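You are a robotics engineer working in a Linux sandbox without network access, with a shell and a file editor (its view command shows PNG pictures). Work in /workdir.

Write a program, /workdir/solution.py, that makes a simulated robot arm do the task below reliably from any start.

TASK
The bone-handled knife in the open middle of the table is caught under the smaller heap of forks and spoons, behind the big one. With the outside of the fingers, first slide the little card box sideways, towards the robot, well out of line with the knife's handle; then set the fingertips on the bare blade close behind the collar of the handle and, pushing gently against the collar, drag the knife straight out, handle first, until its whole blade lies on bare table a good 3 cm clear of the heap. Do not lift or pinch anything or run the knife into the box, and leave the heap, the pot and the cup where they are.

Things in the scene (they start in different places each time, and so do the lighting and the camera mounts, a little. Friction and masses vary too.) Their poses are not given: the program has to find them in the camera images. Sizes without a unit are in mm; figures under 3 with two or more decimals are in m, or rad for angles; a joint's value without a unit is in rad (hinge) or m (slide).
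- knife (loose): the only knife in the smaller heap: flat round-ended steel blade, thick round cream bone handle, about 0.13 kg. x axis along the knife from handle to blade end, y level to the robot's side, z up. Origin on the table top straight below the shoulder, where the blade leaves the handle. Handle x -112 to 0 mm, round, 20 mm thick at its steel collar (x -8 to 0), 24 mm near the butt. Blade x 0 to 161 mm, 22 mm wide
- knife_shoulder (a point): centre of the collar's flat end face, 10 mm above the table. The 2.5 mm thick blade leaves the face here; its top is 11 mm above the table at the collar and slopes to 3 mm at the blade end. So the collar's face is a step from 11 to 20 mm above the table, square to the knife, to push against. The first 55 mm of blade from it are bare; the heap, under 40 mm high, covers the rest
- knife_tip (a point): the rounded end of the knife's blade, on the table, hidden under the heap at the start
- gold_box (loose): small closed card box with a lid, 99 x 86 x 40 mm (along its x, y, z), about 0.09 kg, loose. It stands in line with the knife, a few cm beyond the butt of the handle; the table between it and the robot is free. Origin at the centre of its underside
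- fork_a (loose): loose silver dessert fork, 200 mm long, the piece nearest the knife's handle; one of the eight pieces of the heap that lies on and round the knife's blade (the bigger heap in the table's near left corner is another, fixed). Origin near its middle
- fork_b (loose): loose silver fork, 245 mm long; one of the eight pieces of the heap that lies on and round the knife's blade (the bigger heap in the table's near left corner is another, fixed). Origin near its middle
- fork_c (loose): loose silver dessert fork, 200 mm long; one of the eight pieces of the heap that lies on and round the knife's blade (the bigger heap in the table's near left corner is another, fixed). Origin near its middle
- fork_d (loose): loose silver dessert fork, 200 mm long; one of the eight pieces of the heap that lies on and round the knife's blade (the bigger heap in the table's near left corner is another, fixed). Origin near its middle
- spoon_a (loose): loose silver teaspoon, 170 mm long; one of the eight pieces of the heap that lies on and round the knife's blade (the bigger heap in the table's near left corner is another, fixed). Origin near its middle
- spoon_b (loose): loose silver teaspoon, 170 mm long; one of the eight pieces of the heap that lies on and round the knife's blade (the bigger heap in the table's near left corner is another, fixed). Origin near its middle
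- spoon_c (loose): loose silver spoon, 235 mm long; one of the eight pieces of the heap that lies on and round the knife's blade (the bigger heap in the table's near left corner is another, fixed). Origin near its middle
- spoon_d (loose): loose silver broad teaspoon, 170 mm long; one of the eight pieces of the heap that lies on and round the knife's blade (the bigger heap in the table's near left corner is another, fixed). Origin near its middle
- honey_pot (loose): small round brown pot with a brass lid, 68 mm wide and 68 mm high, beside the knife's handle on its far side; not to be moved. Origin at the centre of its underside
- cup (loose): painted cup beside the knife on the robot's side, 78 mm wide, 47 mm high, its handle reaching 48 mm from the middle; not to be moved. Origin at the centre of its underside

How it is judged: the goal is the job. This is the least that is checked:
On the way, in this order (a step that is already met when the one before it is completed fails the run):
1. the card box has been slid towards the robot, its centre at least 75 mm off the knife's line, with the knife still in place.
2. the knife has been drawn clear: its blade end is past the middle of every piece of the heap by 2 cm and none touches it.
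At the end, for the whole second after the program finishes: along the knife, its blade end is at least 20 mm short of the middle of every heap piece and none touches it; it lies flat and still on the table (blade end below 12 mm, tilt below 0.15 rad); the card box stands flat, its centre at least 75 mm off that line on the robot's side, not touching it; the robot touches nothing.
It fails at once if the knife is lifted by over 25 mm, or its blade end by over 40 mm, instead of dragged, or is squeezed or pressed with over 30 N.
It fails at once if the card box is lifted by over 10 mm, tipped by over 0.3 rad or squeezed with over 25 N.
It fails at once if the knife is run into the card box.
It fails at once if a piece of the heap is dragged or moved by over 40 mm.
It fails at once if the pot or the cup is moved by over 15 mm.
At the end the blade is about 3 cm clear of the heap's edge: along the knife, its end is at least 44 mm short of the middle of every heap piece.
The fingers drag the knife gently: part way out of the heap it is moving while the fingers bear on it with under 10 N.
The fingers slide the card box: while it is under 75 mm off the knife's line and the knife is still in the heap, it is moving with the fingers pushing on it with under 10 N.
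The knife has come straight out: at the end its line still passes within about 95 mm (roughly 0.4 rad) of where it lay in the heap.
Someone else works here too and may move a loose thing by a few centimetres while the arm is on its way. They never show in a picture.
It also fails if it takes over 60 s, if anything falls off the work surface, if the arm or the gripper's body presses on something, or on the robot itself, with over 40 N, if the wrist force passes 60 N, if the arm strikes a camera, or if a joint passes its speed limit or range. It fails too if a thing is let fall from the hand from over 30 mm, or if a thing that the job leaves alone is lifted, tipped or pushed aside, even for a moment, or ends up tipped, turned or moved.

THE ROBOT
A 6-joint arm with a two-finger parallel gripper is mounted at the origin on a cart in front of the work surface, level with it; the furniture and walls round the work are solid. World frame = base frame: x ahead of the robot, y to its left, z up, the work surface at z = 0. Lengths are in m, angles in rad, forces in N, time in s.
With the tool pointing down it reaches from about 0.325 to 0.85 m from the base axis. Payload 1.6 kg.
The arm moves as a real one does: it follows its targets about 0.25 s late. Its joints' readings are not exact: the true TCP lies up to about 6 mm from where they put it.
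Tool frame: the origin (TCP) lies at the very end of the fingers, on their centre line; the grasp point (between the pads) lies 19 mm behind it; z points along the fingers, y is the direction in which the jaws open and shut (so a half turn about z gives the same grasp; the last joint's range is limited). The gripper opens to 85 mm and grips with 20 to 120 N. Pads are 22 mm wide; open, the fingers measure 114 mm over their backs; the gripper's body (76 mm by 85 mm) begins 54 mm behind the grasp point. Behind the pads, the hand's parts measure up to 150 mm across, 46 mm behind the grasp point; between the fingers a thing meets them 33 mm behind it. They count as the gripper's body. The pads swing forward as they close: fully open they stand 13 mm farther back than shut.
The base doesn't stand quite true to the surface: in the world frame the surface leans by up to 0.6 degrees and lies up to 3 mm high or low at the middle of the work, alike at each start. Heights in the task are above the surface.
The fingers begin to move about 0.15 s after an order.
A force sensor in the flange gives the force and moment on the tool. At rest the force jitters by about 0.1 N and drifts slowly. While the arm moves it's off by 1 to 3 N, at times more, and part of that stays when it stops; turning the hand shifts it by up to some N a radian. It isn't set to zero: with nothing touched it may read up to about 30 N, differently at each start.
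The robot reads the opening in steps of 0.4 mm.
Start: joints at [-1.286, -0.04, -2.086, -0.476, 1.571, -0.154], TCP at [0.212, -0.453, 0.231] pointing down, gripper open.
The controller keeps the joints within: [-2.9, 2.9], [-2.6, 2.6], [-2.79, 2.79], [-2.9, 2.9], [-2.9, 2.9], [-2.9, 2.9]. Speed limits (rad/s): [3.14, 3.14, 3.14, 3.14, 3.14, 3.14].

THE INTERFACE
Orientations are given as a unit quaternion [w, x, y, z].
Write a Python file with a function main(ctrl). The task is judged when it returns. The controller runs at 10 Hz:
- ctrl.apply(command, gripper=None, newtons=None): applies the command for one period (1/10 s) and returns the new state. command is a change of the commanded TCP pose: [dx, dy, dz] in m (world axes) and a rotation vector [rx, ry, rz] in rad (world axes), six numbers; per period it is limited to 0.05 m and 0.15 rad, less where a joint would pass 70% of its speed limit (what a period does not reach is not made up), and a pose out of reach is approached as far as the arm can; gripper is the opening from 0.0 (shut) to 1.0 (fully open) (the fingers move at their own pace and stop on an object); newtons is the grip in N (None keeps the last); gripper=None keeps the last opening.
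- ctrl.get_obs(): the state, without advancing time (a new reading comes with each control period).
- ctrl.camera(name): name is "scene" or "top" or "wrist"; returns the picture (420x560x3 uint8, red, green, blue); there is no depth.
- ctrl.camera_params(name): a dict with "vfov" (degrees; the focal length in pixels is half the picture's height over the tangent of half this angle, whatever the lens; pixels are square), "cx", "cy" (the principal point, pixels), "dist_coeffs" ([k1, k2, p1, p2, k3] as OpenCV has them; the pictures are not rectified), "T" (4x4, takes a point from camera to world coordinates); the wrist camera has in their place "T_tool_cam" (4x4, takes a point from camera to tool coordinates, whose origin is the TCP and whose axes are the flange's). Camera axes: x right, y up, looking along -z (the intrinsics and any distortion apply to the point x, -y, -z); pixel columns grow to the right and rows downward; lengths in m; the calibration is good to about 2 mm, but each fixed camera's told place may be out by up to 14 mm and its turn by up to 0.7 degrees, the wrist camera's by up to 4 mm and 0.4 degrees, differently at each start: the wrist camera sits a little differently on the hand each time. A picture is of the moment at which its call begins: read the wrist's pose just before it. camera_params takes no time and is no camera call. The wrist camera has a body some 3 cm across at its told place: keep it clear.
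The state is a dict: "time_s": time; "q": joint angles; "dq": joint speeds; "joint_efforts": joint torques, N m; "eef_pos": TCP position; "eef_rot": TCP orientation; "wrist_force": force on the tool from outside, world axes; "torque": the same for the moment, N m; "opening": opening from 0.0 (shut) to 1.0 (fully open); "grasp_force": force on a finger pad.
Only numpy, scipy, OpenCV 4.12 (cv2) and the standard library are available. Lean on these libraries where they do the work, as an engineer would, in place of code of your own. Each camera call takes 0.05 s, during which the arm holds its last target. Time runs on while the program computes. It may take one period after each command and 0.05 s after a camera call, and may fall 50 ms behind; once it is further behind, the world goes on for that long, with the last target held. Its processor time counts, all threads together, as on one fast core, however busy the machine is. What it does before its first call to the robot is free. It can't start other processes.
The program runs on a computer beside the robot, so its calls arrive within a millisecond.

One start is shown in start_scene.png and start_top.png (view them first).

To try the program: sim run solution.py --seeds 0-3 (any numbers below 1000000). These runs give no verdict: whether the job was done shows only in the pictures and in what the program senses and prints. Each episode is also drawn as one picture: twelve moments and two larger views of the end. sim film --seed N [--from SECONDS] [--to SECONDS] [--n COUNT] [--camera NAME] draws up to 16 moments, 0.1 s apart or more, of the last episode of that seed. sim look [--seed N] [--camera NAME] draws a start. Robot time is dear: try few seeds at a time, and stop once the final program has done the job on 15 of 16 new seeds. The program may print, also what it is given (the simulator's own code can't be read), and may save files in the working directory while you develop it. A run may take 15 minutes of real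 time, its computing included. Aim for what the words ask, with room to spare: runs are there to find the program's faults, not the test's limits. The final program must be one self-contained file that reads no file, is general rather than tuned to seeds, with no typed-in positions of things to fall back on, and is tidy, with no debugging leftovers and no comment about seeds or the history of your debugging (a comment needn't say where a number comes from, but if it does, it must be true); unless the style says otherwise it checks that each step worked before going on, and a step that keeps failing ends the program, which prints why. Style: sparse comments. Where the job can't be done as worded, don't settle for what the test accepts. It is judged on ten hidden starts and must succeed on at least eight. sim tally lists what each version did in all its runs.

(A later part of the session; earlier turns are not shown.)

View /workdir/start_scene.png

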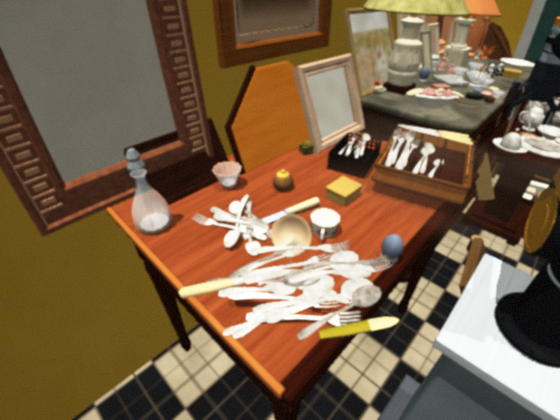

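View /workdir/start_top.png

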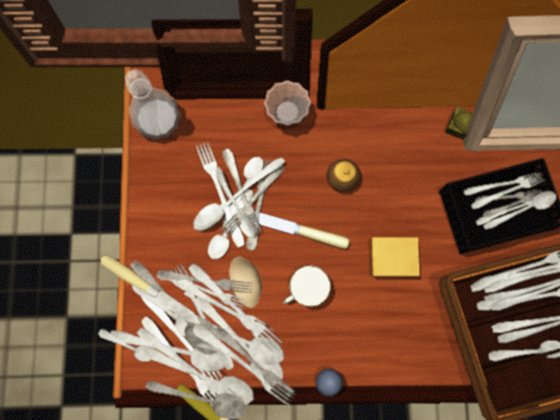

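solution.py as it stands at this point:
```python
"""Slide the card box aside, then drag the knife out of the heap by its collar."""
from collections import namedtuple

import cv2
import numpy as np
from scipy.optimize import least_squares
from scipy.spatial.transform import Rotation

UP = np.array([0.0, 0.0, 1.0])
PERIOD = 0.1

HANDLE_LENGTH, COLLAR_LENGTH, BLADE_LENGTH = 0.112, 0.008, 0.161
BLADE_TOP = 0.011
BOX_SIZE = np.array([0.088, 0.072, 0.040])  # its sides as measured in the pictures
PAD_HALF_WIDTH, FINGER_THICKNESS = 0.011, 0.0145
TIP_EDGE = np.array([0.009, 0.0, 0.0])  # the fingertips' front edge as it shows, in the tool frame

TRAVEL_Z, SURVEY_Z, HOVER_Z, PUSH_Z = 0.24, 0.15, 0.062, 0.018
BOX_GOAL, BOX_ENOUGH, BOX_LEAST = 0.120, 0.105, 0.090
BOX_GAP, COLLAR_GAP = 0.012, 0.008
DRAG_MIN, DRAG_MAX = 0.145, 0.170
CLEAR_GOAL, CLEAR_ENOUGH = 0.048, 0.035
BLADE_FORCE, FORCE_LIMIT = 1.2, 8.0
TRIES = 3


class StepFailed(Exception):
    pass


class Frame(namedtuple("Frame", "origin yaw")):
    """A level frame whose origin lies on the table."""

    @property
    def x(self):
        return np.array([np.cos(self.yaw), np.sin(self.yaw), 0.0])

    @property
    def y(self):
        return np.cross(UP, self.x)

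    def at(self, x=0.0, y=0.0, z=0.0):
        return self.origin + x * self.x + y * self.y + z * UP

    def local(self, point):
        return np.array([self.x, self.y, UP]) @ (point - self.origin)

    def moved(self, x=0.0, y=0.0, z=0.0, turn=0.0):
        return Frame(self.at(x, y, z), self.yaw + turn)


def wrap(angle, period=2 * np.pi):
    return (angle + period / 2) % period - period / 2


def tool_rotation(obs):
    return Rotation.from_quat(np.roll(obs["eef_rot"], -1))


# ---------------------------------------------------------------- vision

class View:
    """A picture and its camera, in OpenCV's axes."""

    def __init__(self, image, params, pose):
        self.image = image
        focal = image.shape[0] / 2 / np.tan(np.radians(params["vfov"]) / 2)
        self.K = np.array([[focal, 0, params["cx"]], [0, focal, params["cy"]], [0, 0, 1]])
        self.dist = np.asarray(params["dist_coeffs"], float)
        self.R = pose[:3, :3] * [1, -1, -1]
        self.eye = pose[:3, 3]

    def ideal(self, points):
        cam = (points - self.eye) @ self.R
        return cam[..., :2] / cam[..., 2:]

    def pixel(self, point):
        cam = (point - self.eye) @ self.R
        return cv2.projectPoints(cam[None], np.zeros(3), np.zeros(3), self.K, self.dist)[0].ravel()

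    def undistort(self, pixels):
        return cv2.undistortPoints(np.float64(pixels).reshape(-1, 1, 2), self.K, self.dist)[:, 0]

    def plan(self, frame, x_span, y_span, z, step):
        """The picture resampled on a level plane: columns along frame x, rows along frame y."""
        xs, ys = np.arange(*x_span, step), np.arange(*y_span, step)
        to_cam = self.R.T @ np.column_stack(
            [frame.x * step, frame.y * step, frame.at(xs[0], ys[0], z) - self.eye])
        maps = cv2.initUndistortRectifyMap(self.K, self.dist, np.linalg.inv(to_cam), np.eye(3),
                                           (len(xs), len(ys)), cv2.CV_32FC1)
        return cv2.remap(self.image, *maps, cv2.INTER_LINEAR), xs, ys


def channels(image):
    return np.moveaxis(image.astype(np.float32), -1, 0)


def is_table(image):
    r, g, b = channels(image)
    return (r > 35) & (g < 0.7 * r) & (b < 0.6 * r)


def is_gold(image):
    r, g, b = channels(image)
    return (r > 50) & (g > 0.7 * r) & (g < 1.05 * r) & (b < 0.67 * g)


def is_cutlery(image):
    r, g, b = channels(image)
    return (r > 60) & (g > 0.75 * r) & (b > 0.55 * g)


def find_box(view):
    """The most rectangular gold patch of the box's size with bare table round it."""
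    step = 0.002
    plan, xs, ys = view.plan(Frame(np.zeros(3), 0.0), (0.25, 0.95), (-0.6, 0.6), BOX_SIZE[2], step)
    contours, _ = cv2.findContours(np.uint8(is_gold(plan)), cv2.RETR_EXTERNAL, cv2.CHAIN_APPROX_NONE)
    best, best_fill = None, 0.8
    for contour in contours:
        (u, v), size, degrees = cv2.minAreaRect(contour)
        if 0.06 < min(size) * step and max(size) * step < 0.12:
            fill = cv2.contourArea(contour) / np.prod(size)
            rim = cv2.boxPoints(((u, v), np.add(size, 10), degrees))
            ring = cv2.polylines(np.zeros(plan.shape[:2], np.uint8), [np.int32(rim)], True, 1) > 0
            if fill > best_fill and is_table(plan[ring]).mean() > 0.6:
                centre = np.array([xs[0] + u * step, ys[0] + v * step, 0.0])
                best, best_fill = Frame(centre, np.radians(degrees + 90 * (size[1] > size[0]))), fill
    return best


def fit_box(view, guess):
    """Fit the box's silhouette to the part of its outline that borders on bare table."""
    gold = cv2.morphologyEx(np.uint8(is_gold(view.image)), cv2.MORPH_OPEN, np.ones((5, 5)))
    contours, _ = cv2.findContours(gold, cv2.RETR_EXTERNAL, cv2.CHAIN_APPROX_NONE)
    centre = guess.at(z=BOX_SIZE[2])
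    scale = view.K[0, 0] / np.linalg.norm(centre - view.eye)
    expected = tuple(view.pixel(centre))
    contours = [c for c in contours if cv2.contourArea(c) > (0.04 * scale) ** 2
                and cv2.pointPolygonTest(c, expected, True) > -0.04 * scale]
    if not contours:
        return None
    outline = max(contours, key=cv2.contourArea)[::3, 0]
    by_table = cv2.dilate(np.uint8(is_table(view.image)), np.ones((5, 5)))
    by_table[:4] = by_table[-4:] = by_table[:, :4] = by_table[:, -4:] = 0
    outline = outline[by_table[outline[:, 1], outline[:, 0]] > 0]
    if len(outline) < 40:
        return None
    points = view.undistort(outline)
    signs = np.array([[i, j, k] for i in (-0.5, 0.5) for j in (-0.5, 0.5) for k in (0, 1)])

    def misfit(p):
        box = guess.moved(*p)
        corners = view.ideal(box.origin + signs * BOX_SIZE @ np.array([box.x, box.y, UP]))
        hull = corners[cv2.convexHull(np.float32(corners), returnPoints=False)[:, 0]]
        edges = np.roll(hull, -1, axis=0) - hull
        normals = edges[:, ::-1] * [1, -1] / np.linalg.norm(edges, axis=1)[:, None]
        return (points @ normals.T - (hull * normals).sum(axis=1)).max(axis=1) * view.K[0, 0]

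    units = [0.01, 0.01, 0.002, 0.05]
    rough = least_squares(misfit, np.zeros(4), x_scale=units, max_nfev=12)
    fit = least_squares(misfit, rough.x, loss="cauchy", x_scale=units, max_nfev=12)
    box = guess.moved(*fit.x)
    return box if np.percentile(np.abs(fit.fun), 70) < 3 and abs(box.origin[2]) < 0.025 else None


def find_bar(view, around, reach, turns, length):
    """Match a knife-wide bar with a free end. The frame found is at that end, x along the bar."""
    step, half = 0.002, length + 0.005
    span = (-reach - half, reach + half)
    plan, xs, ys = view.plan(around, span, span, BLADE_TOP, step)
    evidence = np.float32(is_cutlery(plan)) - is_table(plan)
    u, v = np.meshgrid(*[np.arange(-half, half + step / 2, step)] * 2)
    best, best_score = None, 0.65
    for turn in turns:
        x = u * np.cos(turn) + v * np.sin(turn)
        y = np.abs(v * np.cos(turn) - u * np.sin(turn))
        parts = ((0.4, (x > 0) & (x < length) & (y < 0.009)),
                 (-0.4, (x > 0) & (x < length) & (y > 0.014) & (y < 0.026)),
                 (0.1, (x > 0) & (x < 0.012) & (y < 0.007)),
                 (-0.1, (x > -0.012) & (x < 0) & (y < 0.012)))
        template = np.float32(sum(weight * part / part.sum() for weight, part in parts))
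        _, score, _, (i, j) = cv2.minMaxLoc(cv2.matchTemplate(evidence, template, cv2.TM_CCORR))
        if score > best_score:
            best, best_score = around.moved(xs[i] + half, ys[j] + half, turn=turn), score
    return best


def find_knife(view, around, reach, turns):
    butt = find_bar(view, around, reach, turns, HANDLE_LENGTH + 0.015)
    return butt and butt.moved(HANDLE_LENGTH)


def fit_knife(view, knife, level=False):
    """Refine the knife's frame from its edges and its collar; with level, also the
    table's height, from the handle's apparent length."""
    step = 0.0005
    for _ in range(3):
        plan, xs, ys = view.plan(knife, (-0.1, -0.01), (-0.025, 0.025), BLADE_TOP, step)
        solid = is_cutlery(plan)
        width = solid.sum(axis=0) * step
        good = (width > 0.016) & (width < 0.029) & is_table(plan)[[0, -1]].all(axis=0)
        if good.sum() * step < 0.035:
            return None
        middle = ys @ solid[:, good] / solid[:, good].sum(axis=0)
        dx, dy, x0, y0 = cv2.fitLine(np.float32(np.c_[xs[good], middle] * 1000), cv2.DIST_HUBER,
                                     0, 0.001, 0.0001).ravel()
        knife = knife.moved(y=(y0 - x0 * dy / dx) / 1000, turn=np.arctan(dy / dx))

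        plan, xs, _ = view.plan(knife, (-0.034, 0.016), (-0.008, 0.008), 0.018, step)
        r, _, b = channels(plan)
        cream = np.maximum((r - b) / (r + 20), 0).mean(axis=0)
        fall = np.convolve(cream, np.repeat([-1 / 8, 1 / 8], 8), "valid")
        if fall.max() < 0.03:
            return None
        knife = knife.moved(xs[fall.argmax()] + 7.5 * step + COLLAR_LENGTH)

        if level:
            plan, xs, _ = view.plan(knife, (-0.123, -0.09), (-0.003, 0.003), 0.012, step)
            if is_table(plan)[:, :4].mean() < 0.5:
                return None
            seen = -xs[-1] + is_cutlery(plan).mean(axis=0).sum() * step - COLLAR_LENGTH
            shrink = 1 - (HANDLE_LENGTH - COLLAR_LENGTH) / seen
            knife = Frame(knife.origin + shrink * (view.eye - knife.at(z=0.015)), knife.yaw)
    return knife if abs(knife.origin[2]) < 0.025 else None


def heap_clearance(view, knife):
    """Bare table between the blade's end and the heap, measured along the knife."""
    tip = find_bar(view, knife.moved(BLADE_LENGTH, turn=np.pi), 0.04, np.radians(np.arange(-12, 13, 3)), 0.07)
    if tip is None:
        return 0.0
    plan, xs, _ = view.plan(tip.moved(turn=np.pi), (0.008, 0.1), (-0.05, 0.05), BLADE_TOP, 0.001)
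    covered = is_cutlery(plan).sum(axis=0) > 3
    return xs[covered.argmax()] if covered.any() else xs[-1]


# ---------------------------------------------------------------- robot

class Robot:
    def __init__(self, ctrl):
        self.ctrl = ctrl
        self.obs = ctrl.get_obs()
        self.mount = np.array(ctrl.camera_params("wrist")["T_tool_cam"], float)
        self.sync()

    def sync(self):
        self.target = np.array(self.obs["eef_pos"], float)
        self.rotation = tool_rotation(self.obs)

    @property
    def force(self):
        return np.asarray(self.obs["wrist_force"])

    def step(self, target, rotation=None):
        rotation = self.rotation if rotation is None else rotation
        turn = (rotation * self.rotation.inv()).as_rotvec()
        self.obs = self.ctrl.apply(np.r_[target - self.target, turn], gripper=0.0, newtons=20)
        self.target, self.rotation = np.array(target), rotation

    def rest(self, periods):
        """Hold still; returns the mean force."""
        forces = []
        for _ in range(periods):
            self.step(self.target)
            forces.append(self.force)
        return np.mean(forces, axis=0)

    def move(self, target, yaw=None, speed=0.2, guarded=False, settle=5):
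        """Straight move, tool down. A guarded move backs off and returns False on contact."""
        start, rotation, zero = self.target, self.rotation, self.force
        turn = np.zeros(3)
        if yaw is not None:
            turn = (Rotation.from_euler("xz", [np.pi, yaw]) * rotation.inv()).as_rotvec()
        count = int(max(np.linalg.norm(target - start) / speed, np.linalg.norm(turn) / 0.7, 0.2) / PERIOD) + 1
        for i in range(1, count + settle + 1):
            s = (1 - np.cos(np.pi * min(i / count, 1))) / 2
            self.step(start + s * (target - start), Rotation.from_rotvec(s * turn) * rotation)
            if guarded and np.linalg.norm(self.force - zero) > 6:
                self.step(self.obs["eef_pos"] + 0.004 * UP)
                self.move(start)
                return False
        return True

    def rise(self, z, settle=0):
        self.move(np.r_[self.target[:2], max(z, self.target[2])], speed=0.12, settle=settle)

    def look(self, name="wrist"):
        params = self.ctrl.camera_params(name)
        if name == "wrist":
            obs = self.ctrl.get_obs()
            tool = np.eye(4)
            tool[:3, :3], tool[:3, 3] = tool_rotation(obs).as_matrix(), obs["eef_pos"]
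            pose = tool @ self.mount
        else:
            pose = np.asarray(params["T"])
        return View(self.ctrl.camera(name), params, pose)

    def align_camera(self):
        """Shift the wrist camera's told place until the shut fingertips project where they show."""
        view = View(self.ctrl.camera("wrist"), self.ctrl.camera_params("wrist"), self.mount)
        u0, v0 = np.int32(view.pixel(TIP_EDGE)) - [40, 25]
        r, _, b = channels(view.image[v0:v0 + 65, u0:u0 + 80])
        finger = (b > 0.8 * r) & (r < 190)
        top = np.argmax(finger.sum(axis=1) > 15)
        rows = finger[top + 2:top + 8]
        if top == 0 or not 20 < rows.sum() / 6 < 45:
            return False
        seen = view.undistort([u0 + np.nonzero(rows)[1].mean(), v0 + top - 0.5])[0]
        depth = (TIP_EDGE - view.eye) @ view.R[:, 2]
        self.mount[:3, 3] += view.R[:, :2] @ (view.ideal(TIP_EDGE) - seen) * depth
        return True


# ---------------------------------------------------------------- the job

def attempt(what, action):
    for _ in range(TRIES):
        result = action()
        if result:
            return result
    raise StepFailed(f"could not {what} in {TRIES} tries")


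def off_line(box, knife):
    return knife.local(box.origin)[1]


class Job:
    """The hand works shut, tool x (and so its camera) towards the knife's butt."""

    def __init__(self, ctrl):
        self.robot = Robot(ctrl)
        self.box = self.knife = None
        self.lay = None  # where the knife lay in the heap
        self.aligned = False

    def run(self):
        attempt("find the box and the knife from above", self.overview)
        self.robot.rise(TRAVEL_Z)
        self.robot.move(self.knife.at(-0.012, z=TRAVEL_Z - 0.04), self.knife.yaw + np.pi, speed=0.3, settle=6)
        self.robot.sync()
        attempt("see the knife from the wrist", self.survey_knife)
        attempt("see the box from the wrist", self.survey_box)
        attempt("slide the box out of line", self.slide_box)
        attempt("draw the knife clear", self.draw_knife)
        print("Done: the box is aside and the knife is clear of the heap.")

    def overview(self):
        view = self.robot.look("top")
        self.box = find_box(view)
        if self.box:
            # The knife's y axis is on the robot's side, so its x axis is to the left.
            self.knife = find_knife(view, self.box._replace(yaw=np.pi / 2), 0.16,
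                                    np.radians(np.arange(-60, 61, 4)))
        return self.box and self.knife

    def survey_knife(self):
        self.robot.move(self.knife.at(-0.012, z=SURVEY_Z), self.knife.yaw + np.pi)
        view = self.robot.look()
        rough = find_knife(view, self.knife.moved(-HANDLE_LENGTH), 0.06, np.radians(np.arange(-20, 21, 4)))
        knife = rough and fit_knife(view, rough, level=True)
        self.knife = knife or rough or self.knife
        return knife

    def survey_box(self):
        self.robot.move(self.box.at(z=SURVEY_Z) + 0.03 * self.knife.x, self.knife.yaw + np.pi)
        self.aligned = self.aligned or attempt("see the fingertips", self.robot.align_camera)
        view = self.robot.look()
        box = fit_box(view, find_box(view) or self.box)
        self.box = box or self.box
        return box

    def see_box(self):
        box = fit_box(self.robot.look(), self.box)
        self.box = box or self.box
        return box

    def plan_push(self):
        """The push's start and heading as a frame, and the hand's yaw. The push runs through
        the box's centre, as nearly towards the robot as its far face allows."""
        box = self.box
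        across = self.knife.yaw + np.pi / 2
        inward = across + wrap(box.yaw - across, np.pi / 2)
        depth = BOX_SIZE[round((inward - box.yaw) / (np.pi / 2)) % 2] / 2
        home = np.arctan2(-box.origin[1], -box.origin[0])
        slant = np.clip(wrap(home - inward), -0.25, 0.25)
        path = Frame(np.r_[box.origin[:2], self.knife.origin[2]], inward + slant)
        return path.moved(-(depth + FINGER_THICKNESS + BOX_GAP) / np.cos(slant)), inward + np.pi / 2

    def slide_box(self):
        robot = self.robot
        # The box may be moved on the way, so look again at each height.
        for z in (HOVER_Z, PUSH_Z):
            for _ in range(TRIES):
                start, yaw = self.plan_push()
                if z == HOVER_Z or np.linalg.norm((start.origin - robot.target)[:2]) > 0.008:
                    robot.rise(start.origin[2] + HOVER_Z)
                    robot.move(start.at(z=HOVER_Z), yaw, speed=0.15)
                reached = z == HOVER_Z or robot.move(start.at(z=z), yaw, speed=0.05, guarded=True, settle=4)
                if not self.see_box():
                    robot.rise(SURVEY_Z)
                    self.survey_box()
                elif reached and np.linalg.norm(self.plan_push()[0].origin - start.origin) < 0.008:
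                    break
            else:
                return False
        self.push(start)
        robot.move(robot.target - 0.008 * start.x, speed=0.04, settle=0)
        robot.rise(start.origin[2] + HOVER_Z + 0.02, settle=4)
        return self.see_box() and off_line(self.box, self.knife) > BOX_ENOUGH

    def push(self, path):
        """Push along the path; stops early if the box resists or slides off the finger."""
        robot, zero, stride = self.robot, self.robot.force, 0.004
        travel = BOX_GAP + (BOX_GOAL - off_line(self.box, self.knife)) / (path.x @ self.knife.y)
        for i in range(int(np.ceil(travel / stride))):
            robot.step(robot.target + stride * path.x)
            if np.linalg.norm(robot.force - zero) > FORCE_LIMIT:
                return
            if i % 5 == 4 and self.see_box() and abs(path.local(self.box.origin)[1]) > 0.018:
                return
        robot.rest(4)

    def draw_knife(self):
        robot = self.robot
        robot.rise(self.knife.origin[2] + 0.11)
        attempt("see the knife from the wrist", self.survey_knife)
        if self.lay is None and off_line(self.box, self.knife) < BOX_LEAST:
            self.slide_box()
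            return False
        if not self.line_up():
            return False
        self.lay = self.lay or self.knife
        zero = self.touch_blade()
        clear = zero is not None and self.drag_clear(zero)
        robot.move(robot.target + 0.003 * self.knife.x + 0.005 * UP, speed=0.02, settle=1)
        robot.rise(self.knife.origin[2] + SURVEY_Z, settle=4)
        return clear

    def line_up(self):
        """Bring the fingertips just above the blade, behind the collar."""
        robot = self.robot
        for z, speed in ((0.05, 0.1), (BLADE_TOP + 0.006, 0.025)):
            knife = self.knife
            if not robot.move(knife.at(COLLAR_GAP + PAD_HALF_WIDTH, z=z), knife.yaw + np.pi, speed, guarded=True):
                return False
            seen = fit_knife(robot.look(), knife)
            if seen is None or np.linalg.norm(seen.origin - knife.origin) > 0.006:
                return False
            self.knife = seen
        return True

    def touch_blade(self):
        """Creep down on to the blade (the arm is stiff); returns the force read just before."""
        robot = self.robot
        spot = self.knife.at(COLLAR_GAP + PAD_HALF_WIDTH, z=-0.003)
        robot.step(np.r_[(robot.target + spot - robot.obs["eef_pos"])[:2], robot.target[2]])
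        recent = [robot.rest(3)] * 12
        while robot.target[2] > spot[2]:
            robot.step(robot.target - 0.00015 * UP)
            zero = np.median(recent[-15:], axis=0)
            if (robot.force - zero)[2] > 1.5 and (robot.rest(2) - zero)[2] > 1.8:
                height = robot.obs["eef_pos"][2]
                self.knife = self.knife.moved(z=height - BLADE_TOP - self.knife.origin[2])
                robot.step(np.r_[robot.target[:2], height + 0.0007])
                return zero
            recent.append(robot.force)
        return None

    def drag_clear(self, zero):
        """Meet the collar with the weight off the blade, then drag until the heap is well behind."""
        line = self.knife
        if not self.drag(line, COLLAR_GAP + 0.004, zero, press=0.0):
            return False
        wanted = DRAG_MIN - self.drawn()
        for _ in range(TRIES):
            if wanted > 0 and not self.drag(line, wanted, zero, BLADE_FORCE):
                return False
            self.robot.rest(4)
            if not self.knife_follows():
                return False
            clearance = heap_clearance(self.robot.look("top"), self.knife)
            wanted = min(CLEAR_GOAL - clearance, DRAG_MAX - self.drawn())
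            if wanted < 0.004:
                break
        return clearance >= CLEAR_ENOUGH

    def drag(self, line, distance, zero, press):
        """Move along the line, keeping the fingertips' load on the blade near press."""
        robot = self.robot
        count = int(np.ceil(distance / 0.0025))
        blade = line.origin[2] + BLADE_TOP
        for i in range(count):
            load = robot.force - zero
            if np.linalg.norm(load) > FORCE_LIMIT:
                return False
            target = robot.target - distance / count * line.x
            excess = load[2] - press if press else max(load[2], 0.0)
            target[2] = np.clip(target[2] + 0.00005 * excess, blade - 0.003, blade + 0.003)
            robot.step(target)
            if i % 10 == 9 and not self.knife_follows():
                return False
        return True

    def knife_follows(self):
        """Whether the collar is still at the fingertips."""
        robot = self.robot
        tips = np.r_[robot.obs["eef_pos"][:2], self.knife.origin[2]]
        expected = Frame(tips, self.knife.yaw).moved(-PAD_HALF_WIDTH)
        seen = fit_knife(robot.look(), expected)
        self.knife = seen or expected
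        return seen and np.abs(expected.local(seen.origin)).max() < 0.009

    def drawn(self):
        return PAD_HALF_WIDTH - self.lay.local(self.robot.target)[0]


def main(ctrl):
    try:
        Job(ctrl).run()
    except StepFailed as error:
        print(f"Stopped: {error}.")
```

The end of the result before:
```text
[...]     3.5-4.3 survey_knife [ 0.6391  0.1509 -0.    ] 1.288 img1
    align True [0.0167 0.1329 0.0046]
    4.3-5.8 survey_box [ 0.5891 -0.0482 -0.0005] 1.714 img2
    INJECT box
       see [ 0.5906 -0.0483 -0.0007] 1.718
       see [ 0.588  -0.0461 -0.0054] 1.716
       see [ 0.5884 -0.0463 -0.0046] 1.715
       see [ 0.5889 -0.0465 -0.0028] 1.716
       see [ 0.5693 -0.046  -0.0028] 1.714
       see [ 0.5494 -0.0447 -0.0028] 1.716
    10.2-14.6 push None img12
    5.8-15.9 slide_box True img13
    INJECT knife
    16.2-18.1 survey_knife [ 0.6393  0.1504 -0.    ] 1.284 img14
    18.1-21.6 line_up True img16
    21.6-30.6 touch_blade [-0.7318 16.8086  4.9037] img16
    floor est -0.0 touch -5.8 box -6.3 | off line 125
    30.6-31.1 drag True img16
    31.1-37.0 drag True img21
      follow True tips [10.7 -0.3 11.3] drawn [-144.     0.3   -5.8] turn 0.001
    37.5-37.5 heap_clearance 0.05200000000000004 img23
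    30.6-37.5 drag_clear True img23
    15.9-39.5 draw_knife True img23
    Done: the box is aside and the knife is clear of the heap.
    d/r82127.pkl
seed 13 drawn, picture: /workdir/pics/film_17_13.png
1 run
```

```bash
cd /workdir; python3 - <<'E'
s=open('solution.py').read()
def R(a,b):
    global s
    assert s.count(a)==1,a
    s=s.replace(a,b)
R('''        print("Done: the box is aside and the knife is clear of the heap.")
''','''        print(f"Done: box {1000 * off_line(self.box, self.lay):.0f} mm off the knife's line, "
              f"blade {1000 * self.clearance:.0f} mm clear of the heap.")
''')
R('        self.aligned = False\n','        self.aligned = False\n        self.clearance = 0.0\n')
R('            clearance = heap','            self.clearance = heap')
R('CLEAR_GOAL - clearance','CLEAR_GOAL - self.clearance')
R('return clearance >=','return self.clearance >=')
open('solution.py','w').write(s)
E
sed -n '1,/^class Job/p' solution.py; sim run solution.py --seeds 100-107
```

```text
"""Slide the card box aside, then drag the knife out of the heap by its collar."""
from collections import namedtuple

import cv2
import numpy as np
from scipy.optimize import least_squares
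from scipy.spatial.transform import Rotation

UP = np.array([0.0, 0.0, 1.0])
PERIOD = 0.1

HANDLE_LENGTH, COLLAR_LENGTH, BLADE_LENGTH = 0.112, 0.008, 0.161
BLADE_TOP = 0.011
BOX_SIZE = np.array([0.088, 0.072, 0.040])  # its sides as measured in the pictures
PAD_HALF_WIDTH, FINGER_THICKNESS = 0.011, 0.0145
TIP_EDGE = np.array([0.009, 0.0, 0.0])  # the fingertips' front edge as it shows, in the tool frame

TRAVEL_Z, SURVEY_Z, HOVER_Z, PUSH_Z = 0.24, 0.15, 0.062, 0.018
BOX_GOAL, BOX_ENOUGH, BOX_LEAST = 0.120, 0.105, 0.090
BOX_GAP, COLLAR_GAP = 0.012, 0.008
DRAG_MIN, DRAG_MAX = 0.145, 0.170
CLEAR_GOAL, CLEAR_ENOUGH = 0.048, 0.035
BLADE_FORCE, FORCE_LIMIT = 1.2, 8.0
TRIES = 3


class StepFailed(Exception):
    pass


class Frame(namedtuple("Frame", "origin yaw")):
    """A level frame whose origin lies on the table."""

    @property
    def x(self):
        return np.array([np.cos(self.yaw), np.sin(self.yaw), 0.0])

    @property
    def y(self):
        return np.cross(UP, self.x)

    def at(self, x=0.0, y=0.0, z=0.0):
        return self.origin + x * self.x + y * self.y + z * UP

    def local(self, point):
        return np.array([self.x, self.y, UP]) @ (point - self.origin)

    def moved(self, x=0.0, y=0.0, z=0.0, turn=0.0):
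        return Frame(self.at(x, y, z), self.yaw + turn)


def wrap(angle, period=2 * np.pi):
    return (angle + period / 2) % period - period / 2


def tool_rotation(obs):
    return Rotation.from_quat(np.roll(obs["eef_rot"], -1))


# ---------------------------------------------------------------- vision

class View:
    """A picture and its camera, in OpenCV's axes."""

    def __init__(self, image, params, pose):
        self.image = image
        focal = image.shape[0] / 2 / np.tan(np.radians(params["vfov"]) / 2)
        self.K = np.array([[focal, 0, params["cx"]], [0, focal, params["cy"]], [0, 0, 1]])
        self.dist = np.asarray(params["dist_coeffs"], float)
        self.R = pose[:3, :3] * [1, -1, -1]
        self.eye = pose[:3, 3]

    def ideal(self, points):
        cam = (points - self.eye) @ self.R
        return cam[..., :2] / cam[..., 2:]

    def pixel(self, point):
        cam = (point - self.eye) @ self.R
        return cv2.projectPoints(cam[None], np.zeros(3), np.zeros(3), self.K, self.dist)[0].ravel()

    def undistort(self, pixels):
        return cv2.undistortPoints(np.float64(pixels).reshape(-1, 1, 2), self.K, self.dist)[:, 0]

    def plan(self, frame, x_span, y_span, z, step):
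        """The picture resampled on a level plane: columns along frame x, rows along frame y."""
        xs, ys = np.arange(*x_span, step), np.arange(*y_span, step)
        to_cam = self.R.T @ np.column_stack(
            [frame.x * step, frame.y * step, frame.at(xs[0], ys[0], z) - self.eye])
        maps = cv2.initUndistortRectifyMap(self.K, self.dist, np.linalg.inv(to_cam), np.eye(3),
                                           (len(xs), len(ys)), cv2.CV_32FC1)
        return cv2.remap(self.image, *maps, cv2.INTER_LINEAR), xs, ys


def channels(image):
    return np.moveaxis(image.astype(np.float32), -1, 0)


def is_table(image):
    r, g, b = channels(image)
    return (r > 35) & (g < 0.7 * r) & (b < 0.6 * r)


def is_gold(image):
    r, g, b = channels(image)
    return (r > 50) & (g > 0.7 * r) & (g < 1.05 * r) & (b < 0.67 * g)


def is_cutlery(image):
    r, g, b = channels(image)
    return (r > 60) & (g > 0.75 * r) & (b > 0.55 * g)


def find_box(view):
    """The most rectangular gold patch of the box's size with bare table round it."""
    step = 0.002
    plan, xs, ys = view.plan(Frame(np.zeros(3), 0.0), (0.25, 0.95), (-0.6, 0.6), BOX_SIZE[2], step)
    contours, _ = cv2.findContours(np.uint8(is_gold(plan)), cv2.RETR_EXTERNAL, cv2.CHAIN_APPROX_NONE)
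    best, best_fill = None, 0.8
    for contour in contours:
        (u, v), size, degrees = cv2.minAreaRect(contour)
        if 0.06 < min(size) * step and max(size) * step < 0.12:
            fill = cv2.contourArea(contour) / np.prod(size)
            rim = cv2.boxPoints(((u, v), np.add(size, 10), degrees))
            ring = cv2.polylines(np.zeros(plan.shape[:2], np.uint8), [np.int32(rim)], True, 1) > 0
            if fill > best_fill and is_table(plan[ring]).mean() > 0.6:
                centre = np.array([xs[0] + u * step, ys[0] + v * step, 0.0])
                best, best_fill = Frame(centre, np.radians(degrees + 90 * (size[1] > size[0]))), fill
    return best


def fit_box(view, guess):
    """Fit the box's silhouette to the part of its outline that borders on bare table."""
    gold = cv2.morphologyEx(np.uint8(is_gold(view.image)), cv2.MORPH_OPEN, np.ones((5, 5)))
    contours, _ = cv2.findContours(gold, cv2.RETR_EXTERNAL, cv2.CHAIN_APPROX_NONE)
    centre = guess.at(z=BOX_SIZE[2])
    scale = view.K[0, 0] / np.linalg.norm(centre - view.eye)
    expected = tuple(view.pixel(centre))
    contours = [c for c in contours if cv2.contourArea(c) > (0.04 * scale) ** 2
                and cv2.pointPolygonTest(c, expected, True) > -0.04 * scale]
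    if not contours:
        return None
    outline = max(contours, key=cv2.contourArea)[::3, 0]
    by_table = cv2.dilate(np.uint8(is_table(view.image)), np.ones((5, 5)))
    by_table[:4] = by_table[-4:] = by_table[:, :4] = by_table[:, -4:] = 0
    outline = outline[by_table[outline[:, 1], outline[:, 0]] > 0]
    if len(outline) < 40:
        return None
    points = view.undistort(outline)
    signs = np.array([[i, j, k] for i in (-0.5, 0.5) for j in (-0.5, 0.5) for k in (0, 1)])

    def misfit(p):
        box = guess.moved(*p)
        corners = view.ideal(box.origin + signs * BOX_SIZE @ np.array([box.x, box.y, UP]))
        hull = corners[cv2.convexHull(np.float32(corners), returnPoints=False)[:, 0]]
        edges = np.roll(hull, -1, axis=0) - hull
        normals = edges[:, ::-1] * [1, -1] / np.linalg.norm(edges, axis=1)[:, None]
        return (points @ normals.T - (hull * normals).sum(axis=1)).max(axis=1) * view.K[0, 0]

    units = [0.01, 0.01, 0.002, 0.05]
    rough = least_squares(misfit, np.zeros(4), x_scale=units, max_nfev=12)
    fit = least_squares(misfit, rough.x, loss="cauchy", x_scale=units, max_nfev=12)
    box = guess.moved(*fit.x)
    return box if np.percentile(np.abs(fit.fun), 70) < 3 and abs(box.origin[2]) < 0.025 else None


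def find_bar(view, around, reach, turns, length):
    """Match a knife-wide bar with a free end. The frame found is at that end, x along the bar."""
    step, half = 0.002, length + 0.005
    span = (-reach - half, reach + half)
    plan, xs, ys = view.plan(around, span, span, BLADE_TOP, step)
    evidence = np.float32(is_cutlery(plan)) - is_table(plan)
    u, v = np.meshgrid(*[np.arange(-half, half + step / 2, step)] * 2)
    best, best_score = None, 0.65
    for turn in turns:
        x = u * np.cos(turn) + v * np.sin(turn)
        y = np.abs(v * np.cos(turn) - u * np.sin(turn))
        parts = ((0.4, (x > 0) & (x < length) & (y < 0.009)),
                 (-0.4, (x > 0) & (x < length) & (y > 0.014) & (y < 0.026)),
                 (0.1, (x > 0) & (x < 0.012) & (y < 0.007)),
                 (-0.1, (x > -0.012) & (x < 0) & (y < 0.012)))
        template = np.float32(sum(weight * part / part.sum() for weight, part in parts))
        _, score, _, (i, j) = cv2.minMaxLoc(cv2.matchTemplate(evidence, template, cv2.TM_CCORR))
        if score > best_score:
            best, best_score = around.moved(xs[i] + half, ys[j] + half, turn=turn), score
    return best


def find_knife(view, around, reach, turns):
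    butt = find_bar(view, around, reach, turns, HANDLE_LENGTH + 0.015)
    return butt and butt.moved(HANDLE_LENGTH)


def fit_knife(view, knife, level=False):
    """Refine the knife's frame from its edges and its collar; with level, also the
    table's height, from the handle's apparent length."""
    step = 0.0005
    for _ in range(3):
        plan, xs, ys = view.plan(knife, (-0.1, -0.01), (-0.025, 0.025), BLADE_TOP, step)
        solid = is_cutlery(plan)
        width = solid.sum(axis=0) * step
        good = (width > 0.016) & (width < 0.029) & is_table(plan)[[0, -1]].all(axis=0)
        if good.sum() * step < 0.035:
            return None
        middle = ys @ solid[:, good] / solid[:, good].sum(axis=0)
        dx, dy, x0, y0 = cv2.fitLine(np.float32(np.c_[xs[good], middle] * 1000), cv2.DIST_HUBER,
                                     0, 0.001, 0.0001).ravel()
        knife = knife.moved(y=(y0 - x0 * dy / dx) / 1000, turn=np.arctan(dy / dx))

        plan, xs, _ = view.plan(knife, (-0.034, 0.016), (-0.008, 0.008), 0.018, step)
        r, _, b = channels(plan)
        cream = np.maximum((r - b) / (r + 20), 0).mean(axis=0)
        fall = np.convolve(cream, np.repeat([-1 / 8, 1 / 8], 8), "valid")
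        if fall.max() < 0.03:
            return None
        knife = knife.moved(xs[fall.argmax()] + 7.5 * step + COLLAR_LENGTH)

        if level:
            plan, xs, _ = view.plan(knife, (-0.123, -0.09), (-0.003, 0.003), 0.012, step)
            if is_table(plan)[:, :4].mean() < 0.5:
                return None
            seen = -xs[-1] + is_cutlery(plan).mean(axis=0).sum() * step - COLLAR_LENGTH
            shrink = 1 - (HANDLE_LENGTH - COLLAR_LENGTH) / seen
            knife = Frame(knife.origin + shrink * (view.eye - knife.at(z=0.015)), knife.yaw)
    return knife if abs(knife.origin[2]) < 0.025 else None


def heap_clearance(view, knife):
    """Bare table between the blade's end and the heap, measured along the knife."""
    tip = find_bar(view, knife.moved(BLADE_LENGTH, turn=np.pi), 0.04, np.radians(np.arange(-12, 13, 3)), 0.07)
    if tip is None:
        return 0.0
    plan, xs, _ = view.plan(tip.moved(turn=np.pi), (0.008, 0.1), (-0.05, 0.05), BLADE_TOP, 0.001)
    covered = is_cutlery(plan).sum(axis=0) > 3
    return xs[covered.argmax()] if covered.any() else xs[-1]


# ---------------------------------------------------------------- robot

class Robot:
    def __init__(self, ctrl):
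        self.ctrl = ctrl
        self.obs = ctrl.get_obs()
        self.mount = np.array(ctrl.camera_params("wrist")["T_tool_cam"], float)
        self.sync()

    def sync(self):
        self.target = np.array(self.obs["eef_pos"], float)
        self.rotation = tool_rotation(self.obs)

    @property
    def force(self):
        return np.asarray(self.obs["wrist_force"])

    def step(self, target, rotation=None):
        rotation = self.rotation if rotation is None else rotation
        turn = (rotation * self.rotation.inv()).as_rotvec()
        self.obs = self.ctrl.apply(np.r_[target - self.target, turn], gripper=0.0, newtons=20)
        self.target, self.rotation = np.array(target), rotation

    def rest(self, periods):
        """Hold still; returns the mean force."""
        forces = []
        for _ in range(periods):
            self.step(self.target)
            forces.append(self.force)
        return np.mean(forces, axis=0)

    def move(self, target, yaw=None, speed=0.2, guarded=False, settle=5):
        """Straight move, tool down. A guarded move backs off and returns False on contact."""
        start, rotation, zero = self.target, self.rotation, self.force
        turn = np.zeros(3)
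        if yaw is not None:
            turn = (Rotation.from_euler("xz", [np.pi, yaw]) * rotation.inv()).as_rotvec()
        count = int(max(np.linalg.norm(target - start) / speed, np.linalg.norm(turn) / 0.7, 0.2) / PERIOD) + 1
        for i in range(1, count + settle + 1):
            s = (1 - np.cos(np.pi * min(i / count, 1))) / 2
            self.step(start + s * (target - start), Rotation.from_rotvec(s * turn) * rotation)
            if guarded and np.linalg.norm(self.force - zero) > 6:
                self.step(self.obs["eef_pos"] + 0.004 * UP)
                self.move(start)
                return False
        return True

    def rise(self, z, settle=0):
        self.move(np.r_[self.target[:2], max(z, self.target[2])], speed=0.12, settle=settle)

    def look(self, name="wrist"):
        params = self.ctrl.camera_params(name)
        if name == "wrist":
            obs = self.ctrl.get_obs()
            tool = np.eye(4)
            tool[:3, :3], tool[:3, 3] = tool_rotation(obs).as_matrix(), obs["eef_pos"]
            pose = tool @ self.mount
        else:
            pose = np.asarray(params["T"])
        return View(self.ctrl.camera(name), params, pose)

    def align_camera(self):
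        """Shift the wrist camera's told place until the shut fingertips project where they show."""
        view = View(self.ctrl.camera("wrist"), self.ctrl.camera_params("wrist"), self.mount)
        u0, v0 = np.int32(view.pixel(TIP_EDGE)) - [40, 25]
        r, _, b = channels(view.image[v0:v0 + 65, u0:u0 + 80])
        finger = (b > 0.8 * r) & (r < 190)
        top = np.argmax(finger.sum(axis=1) > 15)
        rows = finger[top + 2:top + 8]
        if top == 0 or not 20 < rows.sum() / 6 < 45:
            return False
        seen = view.undistort([u0 + np.nonzero(rows)[1].mean(), v0 + top - 0.5])[0]
        depth = (TIP_EDGE - view.eye) @ view.R[:, 2]
        self.mount[:3, 3] += view.R[:, :2] @ (view.ideal(TIP_EDGE) - seen) * depth
        return True


# ---------------------------------------------------------------- the job

def attempt(what, action):
    for _ in range(TRIES):
        result = action()
        if result:
            return result
    raise StepFailed(f"could not {what} in {TRIES} tries")


def off_line(box, knife):
    return knife.local(box.origin)[1]


class Job:
seed 100: ran (36.35 s)
  peaks (forces smoothed over 0.04 s; joint_speed as a share of its limit): {'wrist_N': 4.07, 'joint_speed': 0.44}
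  printed:
    Done: box 119 mm off the knife's line, blade 52 mm clear of the heap.
seed 101: ran (36.0 s)
  peaks (forces smoothed over 0.04 s; joint_speed as a share of its limit): {'wrist_N': 5.0, 'joint_speed': 0.42}
  printed:
    Done: box 121 mm off the knife's line, blade 52 mm clear of the heap.
seed 102: ran (35.2 s)
  peaks (forces smoothed over 0.04 s; joint_speed as a share of its limit): {'wrist_N': 3.89, 'joint_speed': 0.47}
  printed:
    Done: box 122 mm off the knife's line, blade 51 mm clear of the heap.
seed 103: ran (37.2 s)
  peaks (forces smoothed over 0.04 s; joint_speed as a share of its limit): {'wrist_N': 3.84, 'joint_speed': 0.4}
  printed:
    Done: box 126 mm off the knife's line, blade 49 mm clear of the heap.
seed 104: ran (37.05 s)
  peaks (forces smoothed over 0.04 s; joint_speed as a share of its limit): {'wrist_N': 5.31, 'joint_speed': 0.46}
  printed:
    Done: box 119 mm off the knife's line, blade 51 mm clear of the heap.
seed 105: ran (36.95 s)
  peaks (forces smoothed over 0.04 s; joint_speed as a share of its limit): {'wrist_N': 5.23, 'joint_speed': 0.43}
  printed:
    Done: box 127 mm off the knife's line, blade 52 mm clear of the heap.
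seed 106: ran (37.3 s)
  peaks (forces smoothed over 0.04 s; joint_speed as a share of its limit): {'wrist_N': 4.09, 'joint_speed': 0.44}
  printed:
    Done: box 121 mm off the knife's line, blade 52 mm clear of the heap.
seed 107: ran (35.15 s)
  peaks (forces smoothed over 0.04 s; joint_speed as a share of its limit): {'wrist_N': 4.36, 'joint_speed': 0.42}
  printed:
    Done: box 121 mm off the knife's line, blade 50 mm clear of the heap.
seed 100 drawn, picture: /workdir/pics/film_25_100.png
seed 101 drawn, picture: /workdir/pics/film_25_101.png
seed 102 drawn, picture: /workdir/pics/film_25_102.png
seed 103 drawn, picture: /workdir/pics/film_25_103.png
seed 104 drawn, picture: /workdir/pics/film_25_104.png
seed 105 drawn, picture: /workdir/pics/film_25_105.png
seed 106 drawn, picture: /workdir/pics/film_25_106.png
seed 107 drawn, picture: /workdir/pics/film_25_107.png
8 run
```

```bash
cd /workdir; sim run solution.py --seeds 108-115 | grep -v drawn; python3 - <<'E'
import cv2,glob,numpy as np
T=[]
for s in range(100,116):
    im=cv2.imread(sorted(glob.glob(f'pics/film_*_{s}.png'))[-1])[675:,600:][90:440,120:600]
    T.append(cv2.putText(cv2.resize(cv2.convertScaleAbs(im,alpha=1.3),(440,320)),str(s),(5,20),0,.7,(0,255,0),2))
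cv2.imwrite('m.png',np.vstack([np.hstack(T[i:i+4]) for i in range(0,16,4)]))
E
sim tally
```

View /workdir/m.png

```text
seed 108: ran (35.3 s)
  peaks (forces smoothed over 0.04 s; joint_speed as a share of its limit): {'wrist_N': 4.9, 'joint_speed': 0.44}
  printed:
    Done: box 122 mm off the knife's line, blade 52 mm clear of the heap.
seed 109: ran (36.9 s)
  peaks (forces smoothed over 0.04 s; joint_speed as a share of its limit): {'wrist_N': 4.38, 'joint_speed': 0.43}
  printed:
    Done: box 125 mm off the knife's line, blade 51 mm clear of the heap.
seed 110: ran (37.75 s)
  peaks (forces smoothed over 0.04 s; joint_speed as a share of its limit): {'wrist_N': 5.09, 'joint_speed': 0.43}
  printed:
    Done: box 123 mm off the knife's line, blade 52 mm clear of the heap.
seed 111: ran (36.15 s)
  peaks (forces smoothed over 0.04 s; joint_speed as a share of its limit): {'wrist_N': 5.69, 'joint_speed': 0.44}
  printed:
    Done: box 123 mm off the knife's line, blade 51 mm clear of the heap.
seed 112: ran (37.1 s)
  peaks (forces smoothed over 0.04 s; joint_speed as a share of its limit): {'wrist_N': 4.47, 'joint_speed': 0.42}
  printed:
    Done: box 124 mm off the knife's line, blade 52 mm clear of the heap.
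seed 113: ran (36.1 s)
  peaks (forces smoothed over 0.04 s; joint_speed as a share of its limit): {'wrist_N': 3.84, 'joint_speed': 0.44}
  printed:
    Done: box 123 mm off the knife's line, blade 51 mm clear of the heap.
seed 114: ran (35.25 s)
  peaks (forces smoothed over 0.04 s; joint_speed as a share of its limit): {'wrist_N': 4.76, 'joint_speed': 0.43}
  printed:
    Done: box 122 mm off the knife's line, blade 50 mm clear of the heap.
seed 115: ran (34.35 s)
  peaks (forces smoothed over 0.04 s; joint_speed as a share of its limit): {'wrist_N': 4.29, 'joint_speed': 0.4}
  printed:
    Done: box 121 mm off the knife's line, blade 50 mm clear of the heap.
8 run
version 1, probe.py: 1 runs, on seeds 0; peak wrist force 0 N, highest fall 0 mm, largest shift of a thing to be left alone 0 mm
version 2, probe.py: 1 runs, on seeds 0; peak wrist force 37 N, highest fall 0 mm, largest shift of a thing to be left alone 0 mm
version 3, dev.py: 1 runs, on seeds 0; peak wrist force 2 N, highest fall 0 mm, largest shift of a thing to be left alone 0 mm
version 4, dev.py: 1 runs, on seeds 0; peak wrist force 6 N, highest fall 0 mm, largest shift of a thing to be left alone 0 mm
version 5, dev.py: 4 runs, on seeds 1-4; peak wrist force 5 N, highest fall 0 mm, largest shift of a thing to be left alone 1 mm
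version 6, dev.py: 5 runs, on seeds 4-8; peak wrist force 5 N, highest fall 0 mm, largest shift of a thing to be left alone 0 mm
version 7, dev.py: 2 runs, on seeds 13,40; peak wrist force 1 N, highest fall 0 mm, largest shift of a thing to be left alone 0 mm
version 8, dev.py: 1 runs, on seeds 25; peak wrist force 5 N, highest fall 0 mm, largest shift of a thing to be left alone 0 mm
version 9, dev.py: 1 runs, on seeds 13; peak wrist force 6 N, highest fall 0 mm, largest shift of a thing to be left alone 0 mm
version 10, solution.py as it stands: 16 runs, on seeds 100-115; peak wrist force 6 N, highest fall 0 mm, largest shift of a thing to be left alone 1 mm
```

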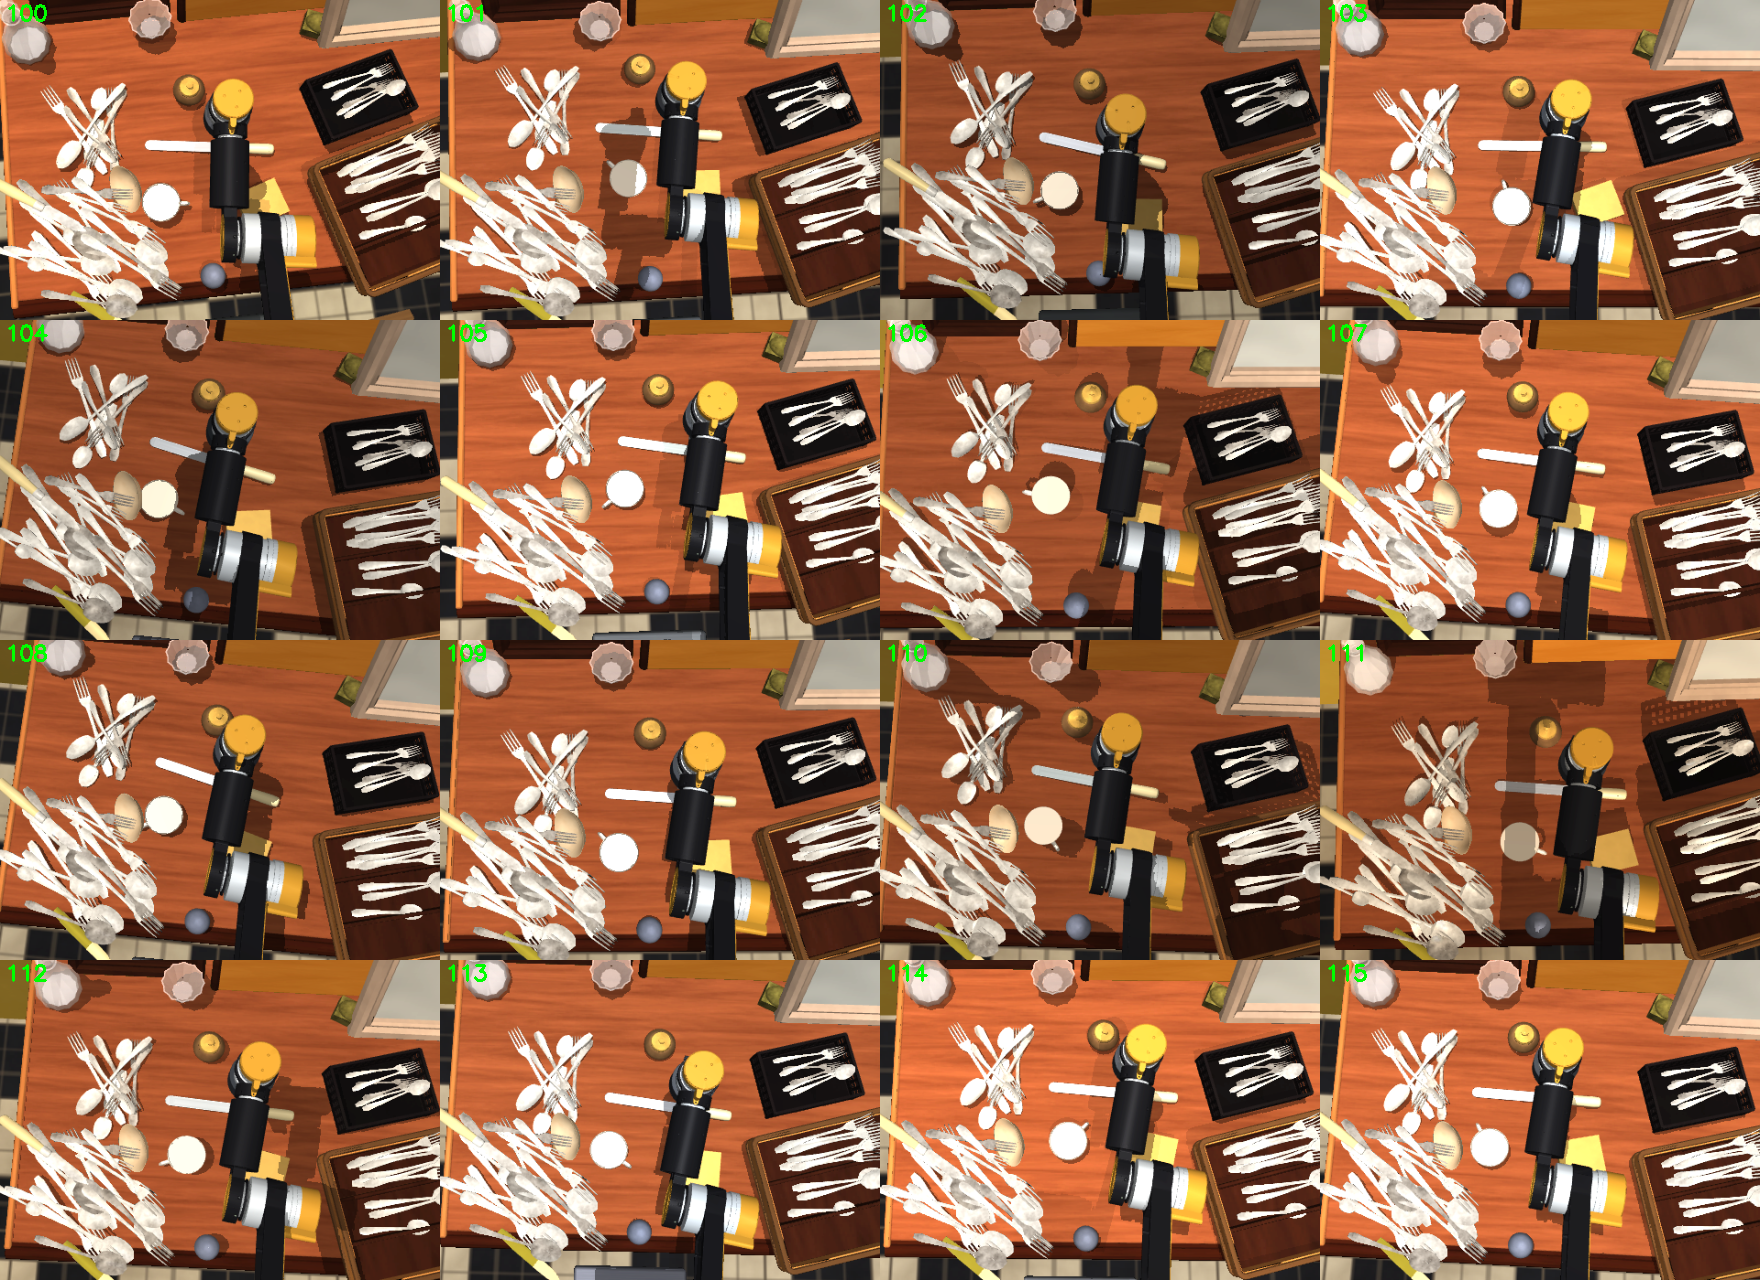

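```bash
cd /workdir; p=$(sim film --seed 103 --from 9 --to 15 --n 12 --camera wrist | grep -o '/workdir.*png'); cp $p m.png; p=$(sim film --seed 103 --from 18 --to 19 --n 1 --camera top | grep -o '/workdir.*png'); cp $p m1.png
```

View /workdir/m.png

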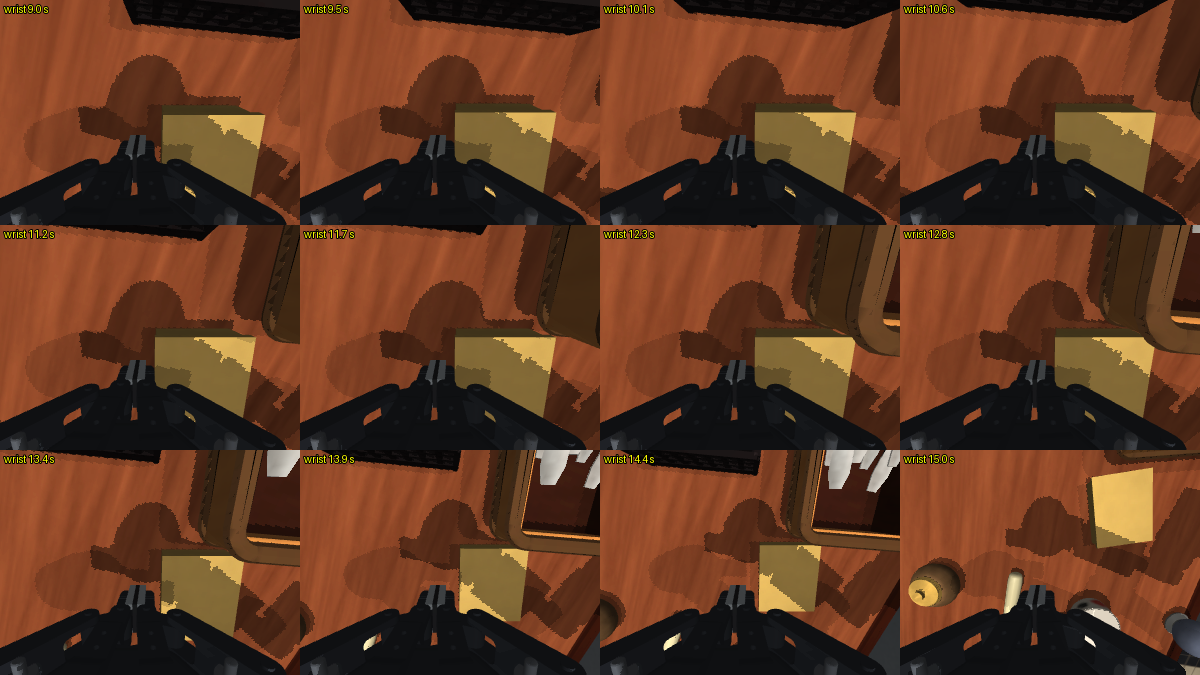

